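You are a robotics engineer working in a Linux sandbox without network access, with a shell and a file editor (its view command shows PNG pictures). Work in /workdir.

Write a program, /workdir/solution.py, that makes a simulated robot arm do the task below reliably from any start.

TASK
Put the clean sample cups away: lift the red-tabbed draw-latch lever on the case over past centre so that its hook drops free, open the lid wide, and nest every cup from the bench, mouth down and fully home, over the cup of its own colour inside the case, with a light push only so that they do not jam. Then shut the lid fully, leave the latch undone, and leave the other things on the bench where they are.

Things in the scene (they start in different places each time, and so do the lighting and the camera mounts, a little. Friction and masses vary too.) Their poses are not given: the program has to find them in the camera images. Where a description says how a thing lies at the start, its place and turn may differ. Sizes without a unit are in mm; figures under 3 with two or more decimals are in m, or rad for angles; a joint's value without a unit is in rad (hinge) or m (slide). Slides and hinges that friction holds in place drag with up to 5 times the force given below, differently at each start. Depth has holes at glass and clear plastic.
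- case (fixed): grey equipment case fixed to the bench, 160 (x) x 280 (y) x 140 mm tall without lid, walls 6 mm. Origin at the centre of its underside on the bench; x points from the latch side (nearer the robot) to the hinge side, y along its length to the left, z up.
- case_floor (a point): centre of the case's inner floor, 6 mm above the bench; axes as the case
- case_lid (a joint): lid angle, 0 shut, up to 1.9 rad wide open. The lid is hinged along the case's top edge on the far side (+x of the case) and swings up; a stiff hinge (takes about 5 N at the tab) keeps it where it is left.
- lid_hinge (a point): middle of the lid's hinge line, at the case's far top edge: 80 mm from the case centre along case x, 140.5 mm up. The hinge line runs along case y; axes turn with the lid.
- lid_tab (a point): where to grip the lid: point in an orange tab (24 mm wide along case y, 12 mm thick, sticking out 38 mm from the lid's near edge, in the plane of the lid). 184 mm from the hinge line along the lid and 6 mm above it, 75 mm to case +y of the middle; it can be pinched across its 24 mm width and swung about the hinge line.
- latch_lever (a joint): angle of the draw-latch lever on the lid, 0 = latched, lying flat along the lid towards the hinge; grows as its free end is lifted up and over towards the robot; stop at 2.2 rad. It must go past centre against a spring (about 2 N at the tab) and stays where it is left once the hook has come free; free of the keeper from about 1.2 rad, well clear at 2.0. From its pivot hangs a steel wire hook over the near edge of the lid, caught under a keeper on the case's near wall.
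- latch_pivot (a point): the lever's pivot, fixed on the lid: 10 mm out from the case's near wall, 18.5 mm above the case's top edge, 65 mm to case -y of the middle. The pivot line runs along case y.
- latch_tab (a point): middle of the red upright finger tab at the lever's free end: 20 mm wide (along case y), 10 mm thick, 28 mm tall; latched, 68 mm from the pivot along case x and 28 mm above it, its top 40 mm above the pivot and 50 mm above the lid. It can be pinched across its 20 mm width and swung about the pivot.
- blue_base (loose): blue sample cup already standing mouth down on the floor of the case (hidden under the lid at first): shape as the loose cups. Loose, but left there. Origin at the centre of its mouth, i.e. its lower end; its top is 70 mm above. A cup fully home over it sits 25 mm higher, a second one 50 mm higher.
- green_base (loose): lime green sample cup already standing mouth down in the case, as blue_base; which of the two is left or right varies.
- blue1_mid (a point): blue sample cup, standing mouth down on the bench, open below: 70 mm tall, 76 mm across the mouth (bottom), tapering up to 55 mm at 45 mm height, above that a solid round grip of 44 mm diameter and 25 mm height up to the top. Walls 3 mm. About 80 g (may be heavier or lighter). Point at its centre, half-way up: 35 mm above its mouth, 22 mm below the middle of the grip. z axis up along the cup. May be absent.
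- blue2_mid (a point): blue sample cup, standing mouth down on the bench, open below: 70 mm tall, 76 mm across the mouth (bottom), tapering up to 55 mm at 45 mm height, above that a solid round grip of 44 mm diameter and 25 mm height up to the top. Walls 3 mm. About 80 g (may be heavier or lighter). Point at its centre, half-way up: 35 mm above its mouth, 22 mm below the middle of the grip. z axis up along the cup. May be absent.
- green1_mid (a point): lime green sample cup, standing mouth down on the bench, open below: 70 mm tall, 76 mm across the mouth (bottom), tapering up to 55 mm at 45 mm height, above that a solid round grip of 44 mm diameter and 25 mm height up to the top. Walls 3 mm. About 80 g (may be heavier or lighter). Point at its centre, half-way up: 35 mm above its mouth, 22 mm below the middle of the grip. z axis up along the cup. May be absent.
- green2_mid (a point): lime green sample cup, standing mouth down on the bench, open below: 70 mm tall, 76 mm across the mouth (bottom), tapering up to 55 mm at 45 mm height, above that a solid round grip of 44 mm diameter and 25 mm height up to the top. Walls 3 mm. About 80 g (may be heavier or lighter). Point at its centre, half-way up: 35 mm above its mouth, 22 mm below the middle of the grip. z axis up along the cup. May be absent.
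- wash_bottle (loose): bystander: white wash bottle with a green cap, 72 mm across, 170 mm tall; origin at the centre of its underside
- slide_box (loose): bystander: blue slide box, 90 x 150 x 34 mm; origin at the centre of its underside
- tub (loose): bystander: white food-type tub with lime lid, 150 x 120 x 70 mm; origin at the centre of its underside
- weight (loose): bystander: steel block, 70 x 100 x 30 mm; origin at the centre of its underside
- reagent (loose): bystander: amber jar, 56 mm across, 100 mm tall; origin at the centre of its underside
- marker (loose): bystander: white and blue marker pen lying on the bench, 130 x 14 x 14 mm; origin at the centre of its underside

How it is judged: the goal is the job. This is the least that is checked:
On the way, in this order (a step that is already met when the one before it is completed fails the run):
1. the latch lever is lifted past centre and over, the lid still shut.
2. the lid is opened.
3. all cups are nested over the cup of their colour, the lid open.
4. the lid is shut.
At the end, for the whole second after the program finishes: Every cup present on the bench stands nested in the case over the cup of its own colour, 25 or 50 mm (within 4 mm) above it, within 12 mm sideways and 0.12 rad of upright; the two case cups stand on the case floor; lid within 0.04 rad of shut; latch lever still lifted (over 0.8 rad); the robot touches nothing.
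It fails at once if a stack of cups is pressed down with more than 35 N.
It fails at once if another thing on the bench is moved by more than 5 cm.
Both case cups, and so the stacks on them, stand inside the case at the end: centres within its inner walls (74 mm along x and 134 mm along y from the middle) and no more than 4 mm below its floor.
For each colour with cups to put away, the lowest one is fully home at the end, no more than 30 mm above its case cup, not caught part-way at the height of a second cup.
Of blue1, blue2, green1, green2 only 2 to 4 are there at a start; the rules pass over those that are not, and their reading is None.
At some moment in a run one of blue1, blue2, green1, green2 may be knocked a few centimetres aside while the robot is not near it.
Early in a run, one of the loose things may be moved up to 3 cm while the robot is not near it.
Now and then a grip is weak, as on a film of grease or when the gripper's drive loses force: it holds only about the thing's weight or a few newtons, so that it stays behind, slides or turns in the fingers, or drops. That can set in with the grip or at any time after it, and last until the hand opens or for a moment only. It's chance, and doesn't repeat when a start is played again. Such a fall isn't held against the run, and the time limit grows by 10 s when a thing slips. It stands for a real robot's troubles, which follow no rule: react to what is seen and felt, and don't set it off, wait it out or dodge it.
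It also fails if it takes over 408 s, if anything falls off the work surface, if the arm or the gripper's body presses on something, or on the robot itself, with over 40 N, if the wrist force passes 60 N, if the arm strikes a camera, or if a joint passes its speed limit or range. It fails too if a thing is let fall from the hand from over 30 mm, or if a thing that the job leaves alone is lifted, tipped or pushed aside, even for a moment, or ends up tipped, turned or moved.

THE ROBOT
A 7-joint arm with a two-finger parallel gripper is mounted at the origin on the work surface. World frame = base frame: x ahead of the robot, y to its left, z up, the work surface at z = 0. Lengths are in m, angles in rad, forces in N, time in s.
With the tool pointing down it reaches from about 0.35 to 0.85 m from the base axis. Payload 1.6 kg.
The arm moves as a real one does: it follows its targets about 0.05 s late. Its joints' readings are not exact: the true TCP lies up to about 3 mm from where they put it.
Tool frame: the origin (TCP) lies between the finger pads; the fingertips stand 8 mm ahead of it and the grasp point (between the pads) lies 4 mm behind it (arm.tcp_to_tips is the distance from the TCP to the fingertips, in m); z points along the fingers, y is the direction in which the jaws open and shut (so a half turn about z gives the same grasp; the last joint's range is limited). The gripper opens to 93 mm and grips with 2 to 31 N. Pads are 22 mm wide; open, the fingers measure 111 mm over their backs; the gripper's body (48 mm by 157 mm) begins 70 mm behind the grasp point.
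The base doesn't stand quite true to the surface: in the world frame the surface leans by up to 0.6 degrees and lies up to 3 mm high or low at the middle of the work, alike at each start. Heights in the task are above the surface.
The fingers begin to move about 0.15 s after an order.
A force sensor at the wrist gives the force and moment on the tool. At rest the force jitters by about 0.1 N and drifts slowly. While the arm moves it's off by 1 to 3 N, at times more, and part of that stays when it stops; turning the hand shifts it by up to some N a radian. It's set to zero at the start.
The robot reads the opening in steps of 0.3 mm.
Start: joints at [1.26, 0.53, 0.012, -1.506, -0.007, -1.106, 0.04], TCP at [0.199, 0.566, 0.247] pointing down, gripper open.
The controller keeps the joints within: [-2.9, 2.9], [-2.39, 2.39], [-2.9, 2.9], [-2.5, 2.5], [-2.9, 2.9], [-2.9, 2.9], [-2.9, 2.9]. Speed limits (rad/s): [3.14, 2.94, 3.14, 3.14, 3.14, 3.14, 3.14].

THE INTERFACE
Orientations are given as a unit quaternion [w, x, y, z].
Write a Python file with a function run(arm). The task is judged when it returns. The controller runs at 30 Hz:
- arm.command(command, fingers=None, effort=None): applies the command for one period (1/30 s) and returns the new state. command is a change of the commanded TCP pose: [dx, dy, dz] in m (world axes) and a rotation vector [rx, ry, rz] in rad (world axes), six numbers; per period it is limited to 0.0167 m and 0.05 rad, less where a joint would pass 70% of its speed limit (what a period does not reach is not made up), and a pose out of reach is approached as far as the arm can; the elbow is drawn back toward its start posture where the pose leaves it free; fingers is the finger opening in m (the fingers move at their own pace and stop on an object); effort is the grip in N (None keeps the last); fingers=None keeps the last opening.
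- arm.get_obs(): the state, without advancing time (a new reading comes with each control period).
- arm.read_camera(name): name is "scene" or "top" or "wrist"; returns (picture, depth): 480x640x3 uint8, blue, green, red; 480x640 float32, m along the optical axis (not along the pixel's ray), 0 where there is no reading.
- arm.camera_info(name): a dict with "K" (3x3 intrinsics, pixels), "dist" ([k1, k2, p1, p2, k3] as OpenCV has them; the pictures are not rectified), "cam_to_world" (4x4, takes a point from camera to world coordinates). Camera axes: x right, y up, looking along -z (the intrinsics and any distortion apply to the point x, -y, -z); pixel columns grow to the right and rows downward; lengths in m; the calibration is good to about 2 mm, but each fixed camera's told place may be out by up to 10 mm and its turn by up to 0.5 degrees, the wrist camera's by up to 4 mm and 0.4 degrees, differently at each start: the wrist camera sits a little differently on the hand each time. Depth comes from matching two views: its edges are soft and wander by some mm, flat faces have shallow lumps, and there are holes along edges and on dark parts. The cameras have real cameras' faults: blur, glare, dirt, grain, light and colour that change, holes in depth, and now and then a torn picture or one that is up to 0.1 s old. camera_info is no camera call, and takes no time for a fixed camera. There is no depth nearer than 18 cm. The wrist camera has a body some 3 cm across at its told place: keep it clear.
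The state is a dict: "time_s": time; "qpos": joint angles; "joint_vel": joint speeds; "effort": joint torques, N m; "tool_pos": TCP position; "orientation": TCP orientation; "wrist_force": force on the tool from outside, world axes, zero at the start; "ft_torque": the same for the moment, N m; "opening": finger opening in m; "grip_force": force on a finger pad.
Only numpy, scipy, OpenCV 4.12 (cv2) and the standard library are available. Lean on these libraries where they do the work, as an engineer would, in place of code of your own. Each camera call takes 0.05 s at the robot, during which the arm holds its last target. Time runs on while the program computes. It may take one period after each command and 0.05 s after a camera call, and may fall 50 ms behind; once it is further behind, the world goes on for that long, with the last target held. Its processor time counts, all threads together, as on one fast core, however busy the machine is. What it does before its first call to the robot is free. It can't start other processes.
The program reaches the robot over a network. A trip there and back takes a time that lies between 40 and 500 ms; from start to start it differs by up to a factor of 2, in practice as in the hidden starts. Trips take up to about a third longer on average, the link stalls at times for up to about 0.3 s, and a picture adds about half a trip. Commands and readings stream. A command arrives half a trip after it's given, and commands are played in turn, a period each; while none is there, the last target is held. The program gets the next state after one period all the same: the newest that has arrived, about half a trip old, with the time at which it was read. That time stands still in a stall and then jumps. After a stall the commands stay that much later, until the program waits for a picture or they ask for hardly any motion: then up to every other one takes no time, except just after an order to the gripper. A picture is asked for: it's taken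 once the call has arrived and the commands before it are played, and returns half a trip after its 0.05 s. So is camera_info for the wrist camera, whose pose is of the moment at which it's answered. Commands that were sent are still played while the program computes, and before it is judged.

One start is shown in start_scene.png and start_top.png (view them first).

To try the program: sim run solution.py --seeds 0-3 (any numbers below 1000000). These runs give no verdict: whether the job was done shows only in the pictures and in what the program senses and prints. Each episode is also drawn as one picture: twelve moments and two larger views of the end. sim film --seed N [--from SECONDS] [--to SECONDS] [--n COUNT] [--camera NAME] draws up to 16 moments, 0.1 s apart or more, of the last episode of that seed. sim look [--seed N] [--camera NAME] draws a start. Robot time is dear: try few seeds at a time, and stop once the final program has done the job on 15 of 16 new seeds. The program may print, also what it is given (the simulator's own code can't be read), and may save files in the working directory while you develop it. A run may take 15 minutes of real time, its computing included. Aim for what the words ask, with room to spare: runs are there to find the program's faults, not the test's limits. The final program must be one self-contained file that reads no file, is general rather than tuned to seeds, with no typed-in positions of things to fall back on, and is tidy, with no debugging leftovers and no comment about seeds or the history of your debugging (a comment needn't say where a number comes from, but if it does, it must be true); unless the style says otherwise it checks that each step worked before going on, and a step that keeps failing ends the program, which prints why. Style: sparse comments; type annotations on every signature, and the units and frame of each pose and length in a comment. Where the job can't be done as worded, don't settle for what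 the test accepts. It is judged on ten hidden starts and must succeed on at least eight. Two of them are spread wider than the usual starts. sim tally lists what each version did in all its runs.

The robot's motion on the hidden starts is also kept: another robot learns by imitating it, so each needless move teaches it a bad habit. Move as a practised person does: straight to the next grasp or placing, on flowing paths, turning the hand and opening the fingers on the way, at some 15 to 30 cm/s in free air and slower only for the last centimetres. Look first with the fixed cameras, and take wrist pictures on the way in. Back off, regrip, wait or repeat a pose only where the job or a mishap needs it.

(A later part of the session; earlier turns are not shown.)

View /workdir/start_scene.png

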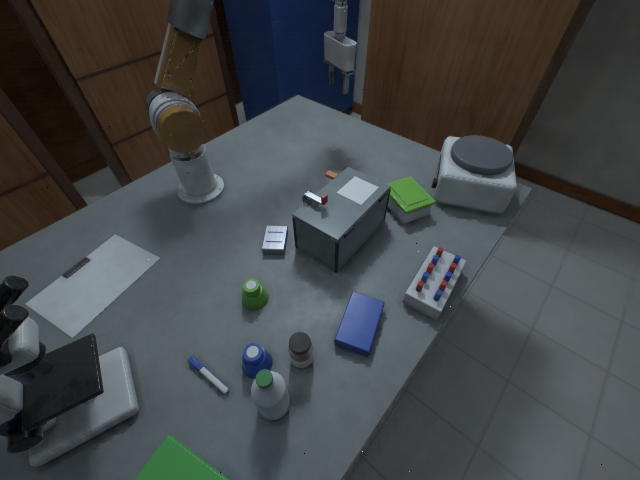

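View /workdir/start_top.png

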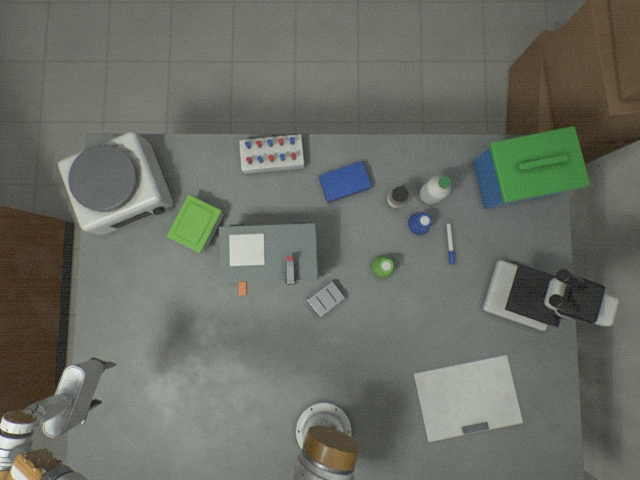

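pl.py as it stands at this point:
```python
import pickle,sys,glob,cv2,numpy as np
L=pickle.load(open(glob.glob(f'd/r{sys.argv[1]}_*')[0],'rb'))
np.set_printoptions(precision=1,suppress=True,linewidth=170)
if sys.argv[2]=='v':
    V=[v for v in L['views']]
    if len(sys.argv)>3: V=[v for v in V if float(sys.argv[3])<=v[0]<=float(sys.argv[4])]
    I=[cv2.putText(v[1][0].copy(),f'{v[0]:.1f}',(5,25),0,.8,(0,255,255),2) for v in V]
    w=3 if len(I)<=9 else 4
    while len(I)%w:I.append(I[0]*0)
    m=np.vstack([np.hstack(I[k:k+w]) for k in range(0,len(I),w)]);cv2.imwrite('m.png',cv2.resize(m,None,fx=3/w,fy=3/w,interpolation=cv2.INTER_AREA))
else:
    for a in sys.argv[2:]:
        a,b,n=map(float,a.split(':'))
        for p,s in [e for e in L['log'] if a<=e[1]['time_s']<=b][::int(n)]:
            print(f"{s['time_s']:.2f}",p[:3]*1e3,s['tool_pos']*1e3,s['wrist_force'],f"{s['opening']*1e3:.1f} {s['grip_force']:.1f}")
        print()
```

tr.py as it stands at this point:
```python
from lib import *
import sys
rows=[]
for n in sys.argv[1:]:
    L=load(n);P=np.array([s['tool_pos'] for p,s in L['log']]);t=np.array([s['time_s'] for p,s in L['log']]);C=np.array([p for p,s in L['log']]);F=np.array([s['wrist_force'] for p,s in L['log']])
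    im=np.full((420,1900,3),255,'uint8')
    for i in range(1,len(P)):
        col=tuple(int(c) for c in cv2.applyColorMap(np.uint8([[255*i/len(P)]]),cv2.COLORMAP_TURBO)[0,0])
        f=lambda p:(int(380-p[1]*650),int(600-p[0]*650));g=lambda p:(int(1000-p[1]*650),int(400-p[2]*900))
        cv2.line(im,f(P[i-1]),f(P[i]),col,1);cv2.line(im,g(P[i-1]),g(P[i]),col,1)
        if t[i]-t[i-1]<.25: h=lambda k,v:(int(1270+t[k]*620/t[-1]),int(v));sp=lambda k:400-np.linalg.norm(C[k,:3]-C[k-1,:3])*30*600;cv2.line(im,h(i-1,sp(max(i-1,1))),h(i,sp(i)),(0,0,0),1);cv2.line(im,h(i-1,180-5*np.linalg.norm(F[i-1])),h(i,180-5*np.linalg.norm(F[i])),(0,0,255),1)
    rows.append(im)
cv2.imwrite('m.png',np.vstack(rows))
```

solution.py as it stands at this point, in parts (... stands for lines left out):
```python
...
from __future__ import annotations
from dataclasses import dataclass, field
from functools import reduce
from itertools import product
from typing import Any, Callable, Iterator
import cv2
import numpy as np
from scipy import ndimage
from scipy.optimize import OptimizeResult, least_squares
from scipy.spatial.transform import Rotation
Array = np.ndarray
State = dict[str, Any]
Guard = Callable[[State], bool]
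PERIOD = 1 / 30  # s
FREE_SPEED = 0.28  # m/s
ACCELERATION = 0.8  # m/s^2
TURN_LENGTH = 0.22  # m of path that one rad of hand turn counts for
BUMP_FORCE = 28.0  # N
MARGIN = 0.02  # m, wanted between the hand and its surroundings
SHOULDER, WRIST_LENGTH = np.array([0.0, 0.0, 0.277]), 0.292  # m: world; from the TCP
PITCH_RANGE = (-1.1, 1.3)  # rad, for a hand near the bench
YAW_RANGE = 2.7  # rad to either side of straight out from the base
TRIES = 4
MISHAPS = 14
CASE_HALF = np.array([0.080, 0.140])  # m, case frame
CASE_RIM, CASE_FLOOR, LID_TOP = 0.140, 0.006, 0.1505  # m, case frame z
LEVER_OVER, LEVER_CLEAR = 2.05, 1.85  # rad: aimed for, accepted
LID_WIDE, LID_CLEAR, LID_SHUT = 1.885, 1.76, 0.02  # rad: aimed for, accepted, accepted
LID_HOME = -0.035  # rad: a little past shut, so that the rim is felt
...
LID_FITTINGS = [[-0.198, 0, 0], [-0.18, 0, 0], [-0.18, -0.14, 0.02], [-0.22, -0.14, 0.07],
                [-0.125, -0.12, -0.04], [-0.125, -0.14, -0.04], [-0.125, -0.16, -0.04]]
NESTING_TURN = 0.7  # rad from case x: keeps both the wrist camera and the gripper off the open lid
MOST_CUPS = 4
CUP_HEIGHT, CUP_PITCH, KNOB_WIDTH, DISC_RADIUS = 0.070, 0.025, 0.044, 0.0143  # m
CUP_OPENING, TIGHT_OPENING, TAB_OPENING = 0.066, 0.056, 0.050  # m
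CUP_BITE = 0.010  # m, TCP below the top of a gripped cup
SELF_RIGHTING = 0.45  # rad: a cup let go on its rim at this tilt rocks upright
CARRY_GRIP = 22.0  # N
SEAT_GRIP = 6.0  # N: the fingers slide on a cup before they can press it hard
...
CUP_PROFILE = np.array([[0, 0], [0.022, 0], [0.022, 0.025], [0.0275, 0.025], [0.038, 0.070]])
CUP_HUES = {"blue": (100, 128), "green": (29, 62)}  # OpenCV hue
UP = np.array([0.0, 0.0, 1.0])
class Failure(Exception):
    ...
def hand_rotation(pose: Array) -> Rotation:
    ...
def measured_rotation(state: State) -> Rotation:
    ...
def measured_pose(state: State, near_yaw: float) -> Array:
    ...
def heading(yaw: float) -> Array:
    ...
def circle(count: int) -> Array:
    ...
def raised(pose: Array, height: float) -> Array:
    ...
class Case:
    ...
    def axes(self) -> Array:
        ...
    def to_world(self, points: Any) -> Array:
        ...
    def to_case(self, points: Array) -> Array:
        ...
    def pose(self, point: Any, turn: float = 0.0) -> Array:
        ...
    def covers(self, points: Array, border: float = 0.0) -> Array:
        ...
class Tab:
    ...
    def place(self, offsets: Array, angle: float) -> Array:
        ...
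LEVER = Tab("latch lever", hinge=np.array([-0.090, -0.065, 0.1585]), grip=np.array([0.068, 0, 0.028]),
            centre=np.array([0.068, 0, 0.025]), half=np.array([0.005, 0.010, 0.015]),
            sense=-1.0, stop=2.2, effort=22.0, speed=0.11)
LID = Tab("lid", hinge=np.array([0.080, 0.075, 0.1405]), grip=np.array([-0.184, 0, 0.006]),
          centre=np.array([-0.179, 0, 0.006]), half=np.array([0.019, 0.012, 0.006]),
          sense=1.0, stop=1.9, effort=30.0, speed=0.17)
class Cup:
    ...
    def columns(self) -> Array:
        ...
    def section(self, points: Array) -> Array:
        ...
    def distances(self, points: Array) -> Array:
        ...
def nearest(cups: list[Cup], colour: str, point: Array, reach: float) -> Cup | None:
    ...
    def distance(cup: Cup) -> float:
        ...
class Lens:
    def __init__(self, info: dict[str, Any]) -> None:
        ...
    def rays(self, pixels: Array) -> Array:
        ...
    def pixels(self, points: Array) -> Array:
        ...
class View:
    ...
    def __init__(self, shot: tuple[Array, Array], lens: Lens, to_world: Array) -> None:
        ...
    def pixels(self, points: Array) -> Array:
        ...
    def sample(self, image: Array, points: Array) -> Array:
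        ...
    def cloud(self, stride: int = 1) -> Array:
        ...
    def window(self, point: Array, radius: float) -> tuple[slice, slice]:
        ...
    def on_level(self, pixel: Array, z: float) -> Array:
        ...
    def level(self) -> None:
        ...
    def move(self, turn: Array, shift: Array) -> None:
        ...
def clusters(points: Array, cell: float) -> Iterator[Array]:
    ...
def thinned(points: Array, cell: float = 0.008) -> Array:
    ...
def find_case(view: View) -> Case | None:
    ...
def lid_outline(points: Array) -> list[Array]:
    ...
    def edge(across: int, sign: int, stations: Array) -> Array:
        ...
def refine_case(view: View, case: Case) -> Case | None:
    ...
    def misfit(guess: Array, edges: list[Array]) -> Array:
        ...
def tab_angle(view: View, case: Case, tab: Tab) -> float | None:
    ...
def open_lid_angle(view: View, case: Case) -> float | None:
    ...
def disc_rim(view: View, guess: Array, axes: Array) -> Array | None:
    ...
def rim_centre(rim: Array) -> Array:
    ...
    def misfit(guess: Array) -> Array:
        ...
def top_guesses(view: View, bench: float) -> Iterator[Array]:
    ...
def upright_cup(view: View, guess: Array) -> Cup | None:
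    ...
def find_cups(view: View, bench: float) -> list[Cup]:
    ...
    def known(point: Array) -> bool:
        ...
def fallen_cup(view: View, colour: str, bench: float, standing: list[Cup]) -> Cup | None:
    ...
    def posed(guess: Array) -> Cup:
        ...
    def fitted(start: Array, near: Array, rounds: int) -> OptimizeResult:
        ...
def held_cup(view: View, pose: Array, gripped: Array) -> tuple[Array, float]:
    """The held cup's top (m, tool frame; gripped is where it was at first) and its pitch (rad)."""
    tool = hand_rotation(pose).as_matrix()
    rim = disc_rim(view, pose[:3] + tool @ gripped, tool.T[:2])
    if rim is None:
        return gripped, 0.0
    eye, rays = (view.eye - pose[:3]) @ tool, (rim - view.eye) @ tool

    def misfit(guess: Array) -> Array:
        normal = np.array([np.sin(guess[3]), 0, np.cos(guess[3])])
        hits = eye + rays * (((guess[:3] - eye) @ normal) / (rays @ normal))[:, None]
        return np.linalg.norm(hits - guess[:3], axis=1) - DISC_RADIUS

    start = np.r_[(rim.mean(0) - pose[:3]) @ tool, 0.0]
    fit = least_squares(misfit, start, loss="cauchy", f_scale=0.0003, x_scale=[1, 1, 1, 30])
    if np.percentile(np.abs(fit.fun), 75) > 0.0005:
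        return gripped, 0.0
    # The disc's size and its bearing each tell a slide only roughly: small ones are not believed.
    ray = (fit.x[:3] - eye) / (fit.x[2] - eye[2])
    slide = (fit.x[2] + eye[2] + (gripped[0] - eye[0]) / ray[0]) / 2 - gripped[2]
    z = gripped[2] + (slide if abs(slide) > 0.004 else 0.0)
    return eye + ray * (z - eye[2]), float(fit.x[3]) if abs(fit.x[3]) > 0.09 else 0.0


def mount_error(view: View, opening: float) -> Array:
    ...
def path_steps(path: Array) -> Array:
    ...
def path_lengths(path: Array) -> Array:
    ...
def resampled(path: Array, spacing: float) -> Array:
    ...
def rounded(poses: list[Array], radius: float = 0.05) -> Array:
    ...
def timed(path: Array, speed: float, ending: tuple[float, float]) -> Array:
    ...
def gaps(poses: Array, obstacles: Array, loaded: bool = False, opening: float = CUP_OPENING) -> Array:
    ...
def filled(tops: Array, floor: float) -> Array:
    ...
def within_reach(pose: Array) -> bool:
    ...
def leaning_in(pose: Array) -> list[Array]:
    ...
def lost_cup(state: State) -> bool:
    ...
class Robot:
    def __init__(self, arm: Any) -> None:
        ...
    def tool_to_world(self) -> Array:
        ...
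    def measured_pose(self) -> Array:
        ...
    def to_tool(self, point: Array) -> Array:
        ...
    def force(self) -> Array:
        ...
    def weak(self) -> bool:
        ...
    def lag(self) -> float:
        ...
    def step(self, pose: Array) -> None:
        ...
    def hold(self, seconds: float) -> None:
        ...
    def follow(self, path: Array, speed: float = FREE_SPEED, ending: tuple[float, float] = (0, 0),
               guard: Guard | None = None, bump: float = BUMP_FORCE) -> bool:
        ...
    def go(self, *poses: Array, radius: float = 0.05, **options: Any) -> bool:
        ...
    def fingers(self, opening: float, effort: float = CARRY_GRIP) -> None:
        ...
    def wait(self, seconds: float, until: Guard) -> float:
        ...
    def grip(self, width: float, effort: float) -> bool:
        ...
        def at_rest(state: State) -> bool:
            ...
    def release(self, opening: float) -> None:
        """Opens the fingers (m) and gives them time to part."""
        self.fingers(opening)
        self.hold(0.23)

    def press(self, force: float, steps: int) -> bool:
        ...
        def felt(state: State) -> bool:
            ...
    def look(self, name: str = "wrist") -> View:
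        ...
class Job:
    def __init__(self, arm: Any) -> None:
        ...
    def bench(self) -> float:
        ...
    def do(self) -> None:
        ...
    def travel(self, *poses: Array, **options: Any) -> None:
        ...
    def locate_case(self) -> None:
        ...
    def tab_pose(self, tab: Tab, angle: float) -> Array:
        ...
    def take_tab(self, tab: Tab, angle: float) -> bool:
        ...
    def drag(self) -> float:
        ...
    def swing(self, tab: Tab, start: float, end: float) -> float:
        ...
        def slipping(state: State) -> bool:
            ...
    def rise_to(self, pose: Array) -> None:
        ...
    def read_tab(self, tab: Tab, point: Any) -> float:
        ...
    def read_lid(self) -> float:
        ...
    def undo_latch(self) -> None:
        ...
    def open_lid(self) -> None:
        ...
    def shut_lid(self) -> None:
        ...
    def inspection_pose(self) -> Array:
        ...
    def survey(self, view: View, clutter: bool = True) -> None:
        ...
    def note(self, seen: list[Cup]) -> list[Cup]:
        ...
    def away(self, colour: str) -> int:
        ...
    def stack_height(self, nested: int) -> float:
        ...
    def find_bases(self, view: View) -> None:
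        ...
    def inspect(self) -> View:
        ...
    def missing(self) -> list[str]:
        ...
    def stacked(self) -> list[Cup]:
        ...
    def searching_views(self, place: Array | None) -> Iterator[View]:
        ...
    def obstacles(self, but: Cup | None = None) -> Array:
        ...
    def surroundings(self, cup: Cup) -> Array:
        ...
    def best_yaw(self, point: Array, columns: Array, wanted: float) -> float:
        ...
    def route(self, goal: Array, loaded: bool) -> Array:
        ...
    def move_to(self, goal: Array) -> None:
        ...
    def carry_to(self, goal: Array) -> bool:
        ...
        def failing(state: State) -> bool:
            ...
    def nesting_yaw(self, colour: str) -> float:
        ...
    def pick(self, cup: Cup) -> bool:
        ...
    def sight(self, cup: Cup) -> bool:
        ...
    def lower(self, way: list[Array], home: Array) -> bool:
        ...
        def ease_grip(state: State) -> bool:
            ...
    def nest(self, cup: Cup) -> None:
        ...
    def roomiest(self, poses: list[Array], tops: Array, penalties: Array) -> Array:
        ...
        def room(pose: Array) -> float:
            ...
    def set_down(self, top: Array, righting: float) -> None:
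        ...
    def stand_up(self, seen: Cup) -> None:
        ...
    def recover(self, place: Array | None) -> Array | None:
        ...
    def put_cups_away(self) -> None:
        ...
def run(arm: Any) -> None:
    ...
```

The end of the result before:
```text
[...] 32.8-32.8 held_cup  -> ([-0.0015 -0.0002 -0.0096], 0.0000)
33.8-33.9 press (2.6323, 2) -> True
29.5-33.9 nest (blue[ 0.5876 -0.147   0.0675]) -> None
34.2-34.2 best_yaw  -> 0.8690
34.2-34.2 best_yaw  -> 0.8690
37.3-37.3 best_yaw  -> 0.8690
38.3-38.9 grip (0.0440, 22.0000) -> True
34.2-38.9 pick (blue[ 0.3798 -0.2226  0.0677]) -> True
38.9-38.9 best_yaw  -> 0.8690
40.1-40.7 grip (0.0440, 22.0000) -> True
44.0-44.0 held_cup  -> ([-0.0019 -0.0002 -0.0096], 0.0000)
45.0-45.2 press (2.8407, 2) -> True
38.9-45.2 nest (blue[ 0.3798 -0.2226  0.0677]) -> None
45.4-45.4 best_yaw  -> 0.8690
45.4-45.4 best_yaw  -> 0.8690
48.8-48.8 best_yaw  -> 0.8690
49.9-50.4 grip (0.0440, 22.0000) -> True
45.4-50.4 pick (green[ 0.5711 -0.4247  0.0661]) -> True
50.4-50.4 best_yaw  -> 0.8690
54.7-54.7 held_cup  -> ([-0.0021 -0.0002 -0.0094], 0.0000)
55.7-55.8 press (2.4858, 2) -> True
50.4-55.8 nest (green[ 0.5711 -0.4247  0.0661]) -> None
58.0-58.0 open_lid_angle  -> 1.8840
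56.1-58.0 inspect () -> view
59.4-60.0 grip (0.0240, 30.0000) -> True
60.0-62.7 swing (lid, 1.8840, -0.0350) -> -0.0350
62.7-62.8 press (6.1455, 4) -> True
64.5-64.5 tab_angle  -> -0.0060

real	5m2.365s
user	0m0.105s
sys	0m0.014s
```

```bash
cd /workdir; python3 pl.py 18 32:32.9:2 48.3:49.3:2; grep -B1 inspect d/e1[6-9]_* | grep find_c | cut -c1-200; python3 tr.py 16 18 19; cp m.png a.png; python3 pl.py 18 v 18 32;python3 -c "
import cv2,numpy as np
a=cv2.imread('a.png');b=cv2.imread('m.png')[:,:1900];cv2.imwrite('m.png',np.vstack([a,b]))"
```

View /workdir/m.png

```text
32.03 [598.4 -23.8  85.5] [597.8 -23.5 102.1] [ 0.9 -0.9 -0.8] 43.9 6.0
32.11 [598.4 -23.8  83.3] [597.5 -23.5  92.9] [ 1.3 -0.5 -1.6] 43.9 6.0
32.17 [598.4 -23.8  81.7] [597.5 -23.6  87.6] [-0.8 -0.4  9.2] 43.9 6.0
32.23 [598.4 -23.8  81. ] [597.7 -23.6  86.4] [-1.8  0.4 10.7] 43.9 6.0
32.31 [598.4 -23.8  80.9] [598.9 -23.7  86. ] [-2.1  0.2 11.9] 43.9 6.0
32.37 [598.4 -23.8  80.9] [599.5 -23.7  85.2] [-1.8  0.7 11.2] 43.9 6.0
32.44 [598.4 -23.8  80.9] [599.7 -23.5  83.8] [-1.3  0.8 11.9] 43.9 6.3
32.51 [598.4 -23.8  80.9] [599.7 -23.4  83.3] [-1.5  0.7 19.2] 43.6 23.8
32.58 [598.4 -23.8  81.4] [599.7 -23.5  83.3] [-1.5  0.9 17.6] 43.6 23.8
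32.64 [598.3 -23.8  83.6] [599.8 -23.4  83.1] [ 0.3 -1.3  2.6] 44.8 1.1
32.71 [598.2 -24.   88.9] [599.6 -23.5  82.3] [ 0.9 -1.  -0.6] 57.4 0.0
32.77 [597.6 -24.5  97.7] [598.9 -23.4  81.6] [ 0.7 -0.9 -0.7] 64.0 0.0
32.84 [596.1 -25.9 110. ] [598.4 -23.4  81.5] [ 1.1 -0.8 -0.9] 65.4 0.0
32.90 [592.7 -28.8 125. ] [597.2 -23.4  82.7] [ 1.3 -1.1 -0.8] 65.7 0.0

48.33 [602.   92.2 114.7] [601.7  92.4 142.2] [ 0.9 -0.9 -0.7] 43.6 22.0
48.39 [602.   92.2 111.8] [602.1  92.5 132.8] [ 1.1 -1.  -1. ] 43.6 22.0
48.46 [602.   92.2 109.5] [601.8  92.4 123.5] [ 0.9 -1.5 -2.1] 43.9 6.0
48.51 [602.   92.2 107.5] [601.4  92.3 117.6] [ 1.8 -0.5 -2.3] 43.9 6.0
48.58 [602.   92.2 106.4] [601.4  92.3 112.4] [-0.3  0.3 11.7] 43.9 6.0
48.65 [602.   92.2 106.1] [602.1  92.5 111.3] [-1.9 -0.2 11.7] 43.9 6.0
48.72 [602.   92.2 106.1] [603.   92.7 110.8] [-2.   0.1 12.1] 43.9 6.0
48.79 [602.   92.2 106.1] [603.3  92.8 109.6] [-1.9  0.6 14.1] 43.9 7.0
48.86 [602.   92.2 106.1] [603.3  93.  108.9] [-2.4  0.6 17.3] 43.9 8.8
48.91 [602.   92.2 106.2] [603.4  93.  108.9] [-2.6  0.8 18.8] 43.6 26.3
48.98 [602.   92.2 107.4] [603.3  93.  108.9] [-2.3  0.5 18.1] 43.6 26.3
49.03 [602.   92.2 111.1] [603.5  92.9 108.7] [ 1.4 -2.7  5.9] 45.6 3.1
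49.12 [602.   92.2 118.1] [603.3  92.5 107.6] [ 0.8 -1.1 -0.6] 61.7 0.0
49.19 [602.   92.2 128.8] [602.5  92.5 106.8] [ 0.8 -0.7 -0.7] 64.9 0.0
49.26 [602.   92.2 143. ] [601.4  92.4 107.1] [ 0.7 -0.8 -0.6] 65.7 0.0

d/e16_4169.txt-35.9-35.9 find_cups  -> (blue[ 0.618  -0.0266  0.0748], green[0.6157 0.0897 0.1265])
d/e17_4116.txt-45.3-45.3 find_cups  -> (blue[0.5433 0.166  0.1238], green[0.526  0.2816 0.1013])
d/e18_4116.txt-50.7-50.7 find_cups  -> (blue[ 0.5995 -0.0211  0.1215], green[0.6016 0.0945 0.1231])
d/e19_4073.txt-58.0-58.0 find_cups  -> (blue[0.5348 0.2007 0.1249], green[0.5193 0.324  0.1272])
```

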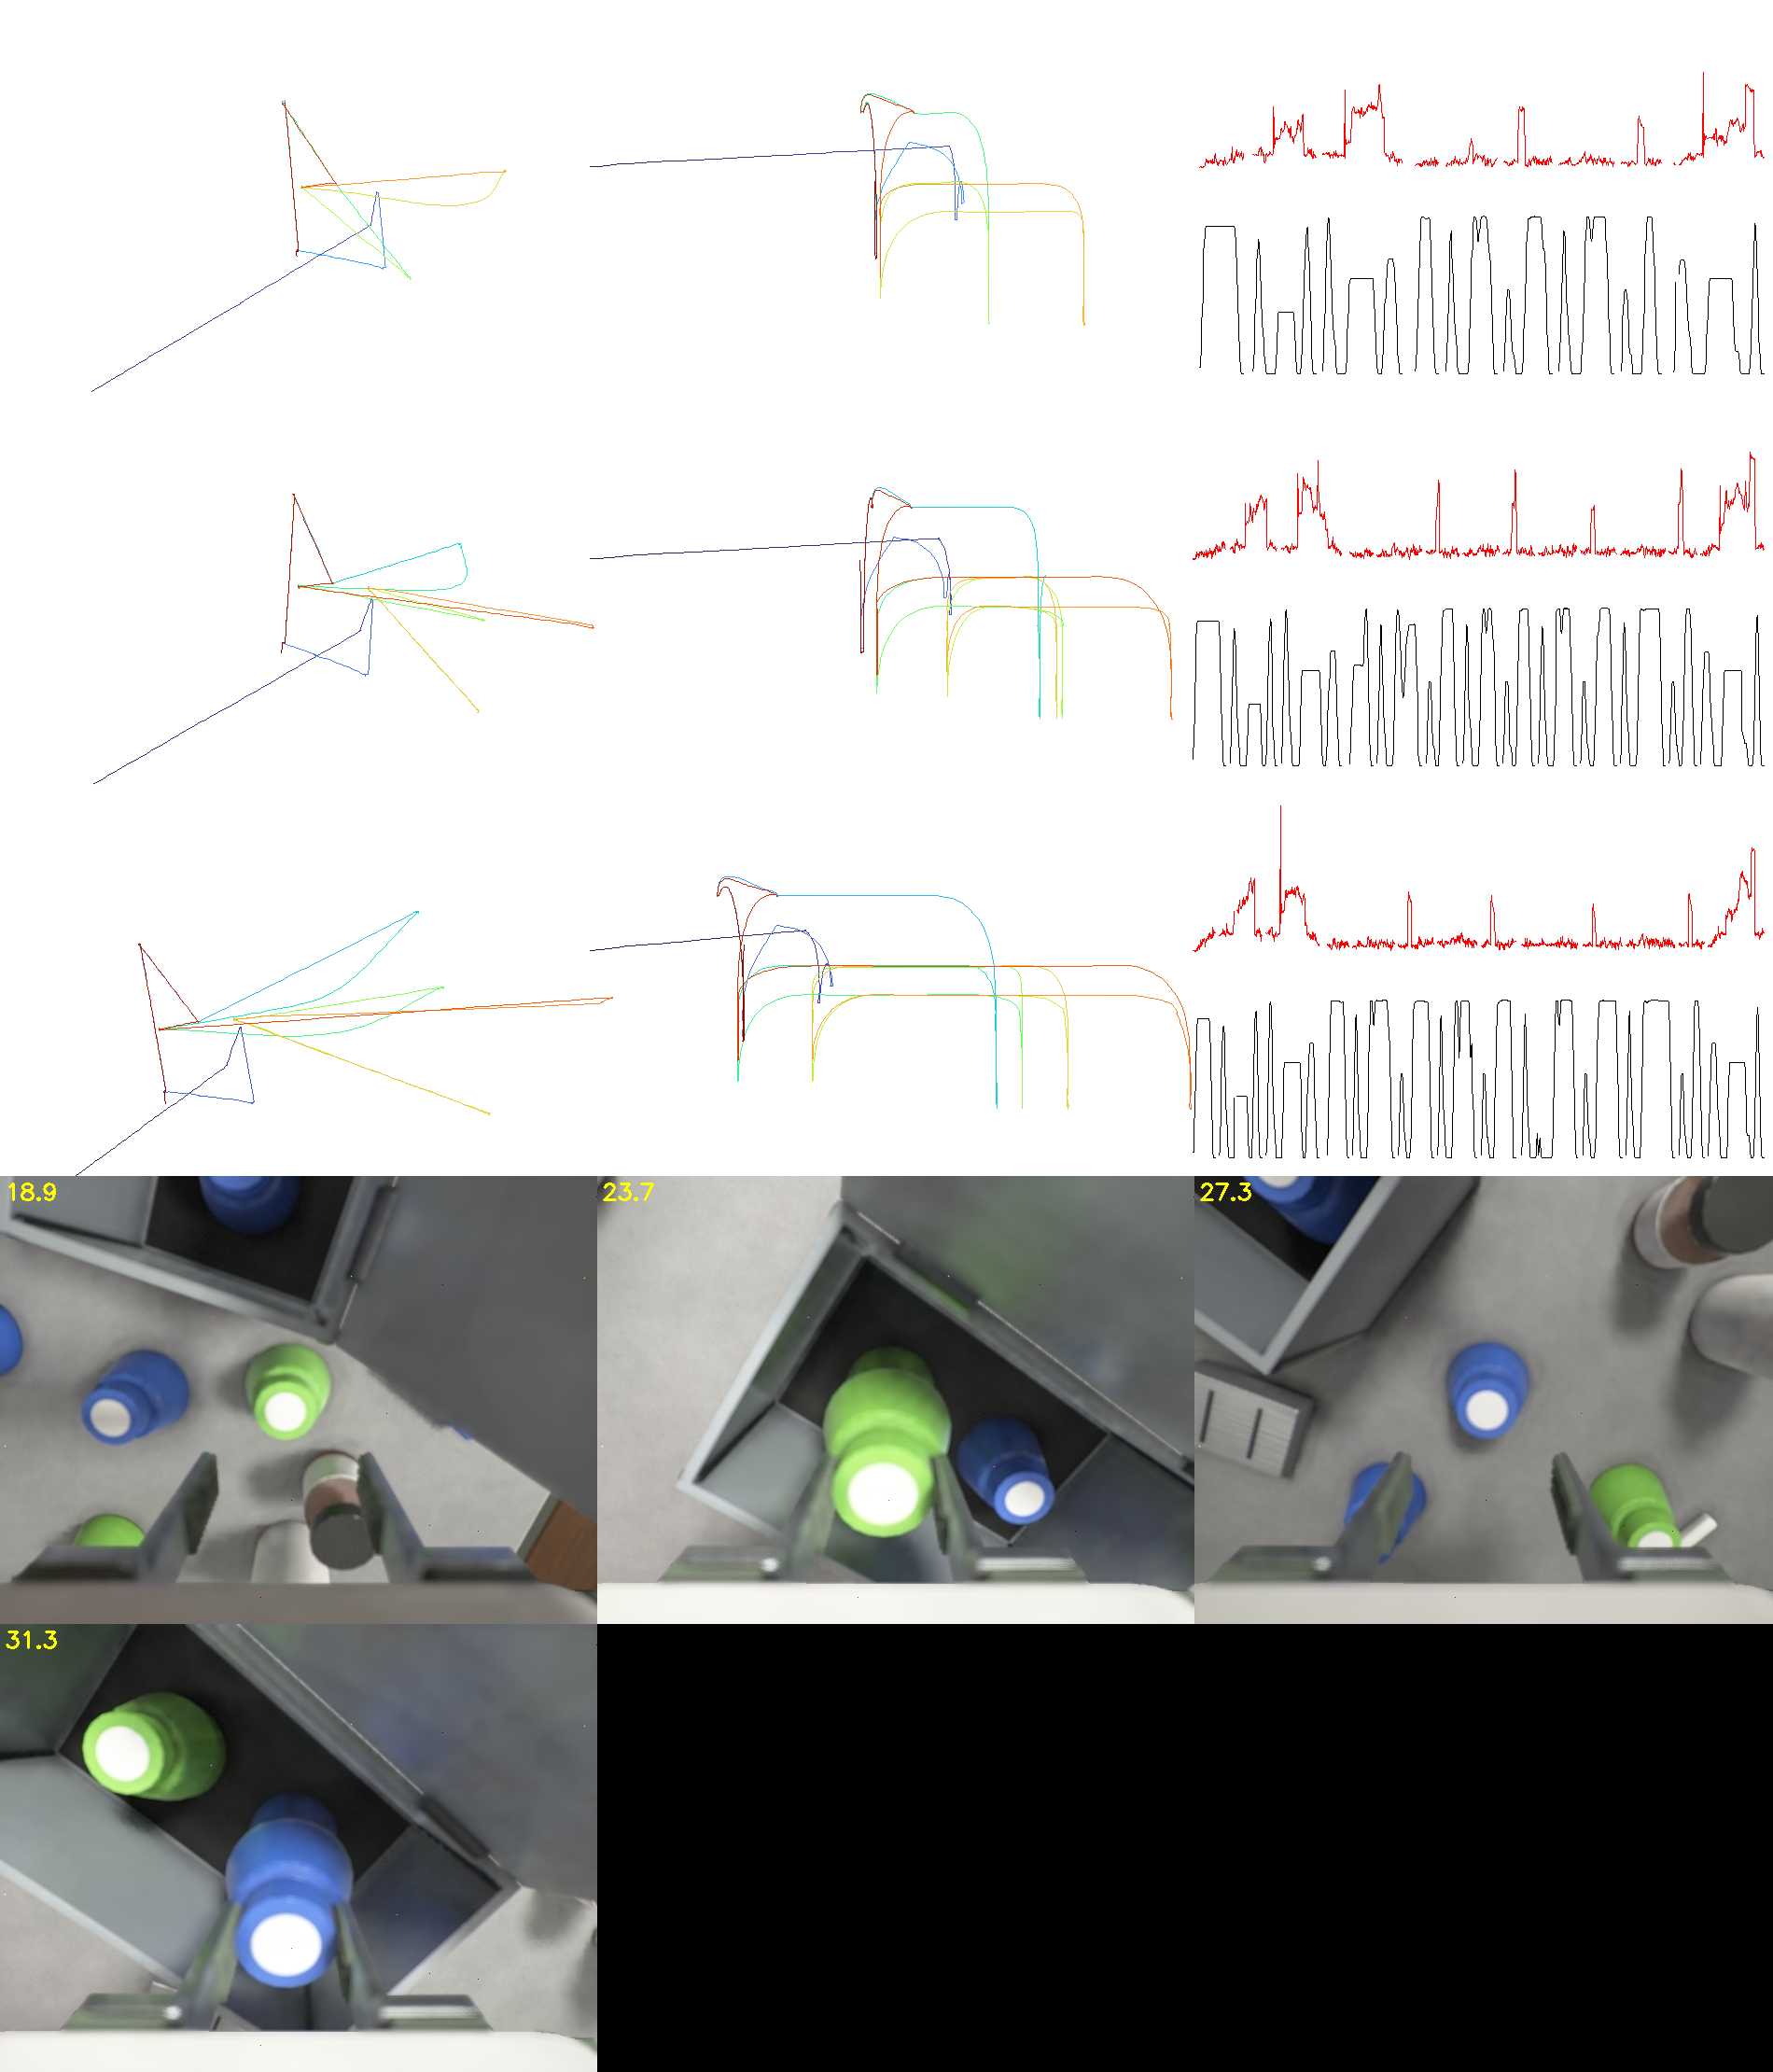

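```bash
cd /workdir; python3 - <<'E'
exec(open('ed.py').read())
rep("(slide if abs(slide) > 0.004 else 0.0)","(slide if slide > 0.004 else 0.0)")
rep("each tell a slide only roughly: small ones are not believed.","each tell a slide only roughly, so only a clear one down counts.")
rep("        self.fingers(opening)\n        self.hold(0.23)","        self.fingers(opening, self.effort)\n        self.hold(0.23)")
save()
E
cat > inj3.py <<'E'

_sw=Job.swing; _cnt={}; _S={'at':None,'k':0}
def _swing(s,tab,a,b):
    key=(tab.name,b); _cnt[key]=_cnt.get(key,0)+1; v=s.case.yaw>0
    if _cnt[key]==1: _S.update(at={('latch lever',LEVER_OVER):(8,26),('lid',LID_WIDE):(45,14),('lid',LID_HOME):(22,50)}[key][int(v)],k=0,v=v)
    r=_sw(s,tab,a,b); _S['at']=None; return r
Job.swing=_swing
_os3=Robot.step
def _s3(s,p):
    if _S['at'] is not None:
        _S['k']+=1
        if _S['k']==_S['at']: s.order={'fingers':0.0,'effort':2.0}
    _os3(s,p)
Robot.step=_s3
_ny=Job.nesting_yaw
def _ny2(s,c):
    if s.case.yaw>0 and c=='blue': t=s.stacks[c].top; return np.arctan2(t[1],t[0])+2.65
    return _ny(s,c)
Job.nesting_yaw=_ny2
_ct=Job.carry_to
def _ct2(s,g):
    r=_ct(s,g)
    if s.case.yaw<0 and sum(s.nested.values())==0: s.robot.order={'fingers':0.0,'effort':2.0}
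    return r
Job.carry_to=_ct2
E
cat solution.py dbg.py inj3.py > inject.py; time sim run inject.py --seeds 1,5;  tail -n 200 d/e2[01]_* | grep -v -e best_yaw -e mount| cut -c1-170
```

```text
seed 1: ran (56.38 s)
  peaks (forces smoothed over 0.04 s; joint_speed as a share of its limit): {'wrist_N': 17.15, 'joint_speed': 0.4}
  printed:
    Stopped: the hand ran into something.
    d/r21_4162.pkl
seed 5: ran (9.2 s)
  peaks (forces smoothed over 0.04 s; joint_speed as a share of its limit): {'wrist_N': 15.76, 'joint_speed': 0.15}
  printed:
    Stopped: the hand ran into something.
    d/r20_4143.pkl
seed 1 drawn, picture: /workdir/pics/film_23_1.png
seed 5 drawn, picture: /workdir/pics/film_23_5.png
2 run
==> d/e20_4143.txt <==
0.0-0.0 find_case  -> Case(origin=array([0.6059, 0.1476, 0.    ]), yaw=-0.07999999999999918)
4.5-4.5 refine_case  -> Case(origin=array([ 0.6119,  0.1465, -0.0003]), yaw=-0.09825915953587319)
4.5-4.5 find_cups  -> (green[ 0.444  -0.1815  0.0724], green[ 0.5296 -0.3578  0.0694])
5.6-6.3 grip (0.0200, 22.0000) -> True
4.5-6.3 take_tab (latch lever, 0.0000) -> True
6.3-7.0 swing (latch lever, 0.0000, 2.0500) -> 0.2335

==> d/e21_4162.txt <==
0.0-0.0 find_case  -> Case(origin=array([0.5951, 0.0608, 0.    ]), yaw=0.20000000000000107)
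5.0-5.0 refine_case  -> Case(origin=array([0.608 , 0.0476, 0.0017]), yaw=0.17166084614042068)
5.0-5.0 find_cups  -> (blue[ 0.4297 -0.2474  0.0716], green[ 0.5342 -0.1854  0.0708])
6.0-6.8 grip (0.0200, 22.0000) -> True
5.0-6.8 take_tab (latch lever, 0.0000) -> True
6.8-8.1 swing (latch lever, 0.0000, 2.0500) -> 1.2196
10.0-10.0 tab_angle  -> 1.6940
10.9-11.6 grip (0.0200, 22.0000) -> True
10.0-11.6 take_tab (latch lever, 1.6940) -> True
11.6-12.1 swing (latch lever, 1.6940, 2.0500) -> 2.0500
14.1-14.1 tab_angle  -> 2.0180
15.2-15.9 grip (0.0240, 30.0000) -> True
14.1-15.9 take_tab (lid, 0.0000) -> True
15.9-16.9 swing (lid, 0.0000, 1.8850) -> 0.3579
18.6-18.6 tab_angle  -> 0.1820
19.7-20.6 grip (0.0240, 30.0000) -> True
18.6-20.6 take_tab (lid, 0.1820) -> True
20.6-22.7 swing (lid, 0.1820, 1.8850) -> 1.8850
25.1-25.1 open_lid_angle  -> 1.8686
25.1-25.1 find_cups  -> (blue[ 0.6188 -0.0181  0.0764], green[0.592  0.1071 0.0784], green[ 0.5255 -0.1845  0.0675])
25.1-25.1 find_cups  -> (blue[ 0.4297 -0.247   0.0734], green[ 0.5346 -0.1857  0.0685], blue[ 0.6216 -0.0173  0.0802])
28.2-28.2 find_cups  -> (blue[ 0.4252 -0.2509  0.0694], green[ 0.5309 -0.1898  0.07  ])
29.2-29.9 grip (0.0440, 22.0000) -> True
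25.1-29.9 pick (green[ 0.5309 -0.1898  0.07  ]) -> True
31.2-31.9 grip (0.0440, 22.0000) -> True
34.9-34.9 held_cup  -> ([-0.0001 -0.     -0.0093], 0.0000)
35.9-36.1 press (2.3818, 2) -> True
34.9-36.1 lower  -> True
29.9-36.1 nest (green[ 0.5309 -0.1898  0.07  ]) -> None
39.6-39.6 find_cups  -> (blue[ 0.4265 -0.2529  0.0698])
40.6-41.3 grip (0.0440, 22.0000) -> True
36.3-41.3 pick (blue[ 0.4265 -0.2529  0.0698]) -> True
44.4-44.4 held_cup  -> ([ 0.0001  0.     -0.0092], 0.0000)
45.4-45.7 press (2.0112, 2) -> True
44.4-45.7 lower  -> True
41.3-45.7 nest (blue[ 0.4265 -0.2529  0.0698]) -> None
49.2-49.2 open_lid_angle  -> 1.8697
49.2-49.2 find_cups  -> (blue[ 0.6184 -0.0151  0.1014], green[0.5889 0.1131 0.1036])
45.9-49.2 inspect () -> view
49.2-49.2 find_cups  -> (blue[ 0.6244 -0.0242  0.0996])
51.1-51.9 grip (0.0240, 30.0000) -> True
49.2-51.9 take_tab (lid, 1.8697) -> True
51.9-54.1 swing (lid, 1.8697, -0.0350) -> 0.3990

real	3m51.014s
user	0m0.059s
sys	0m0.020s
```

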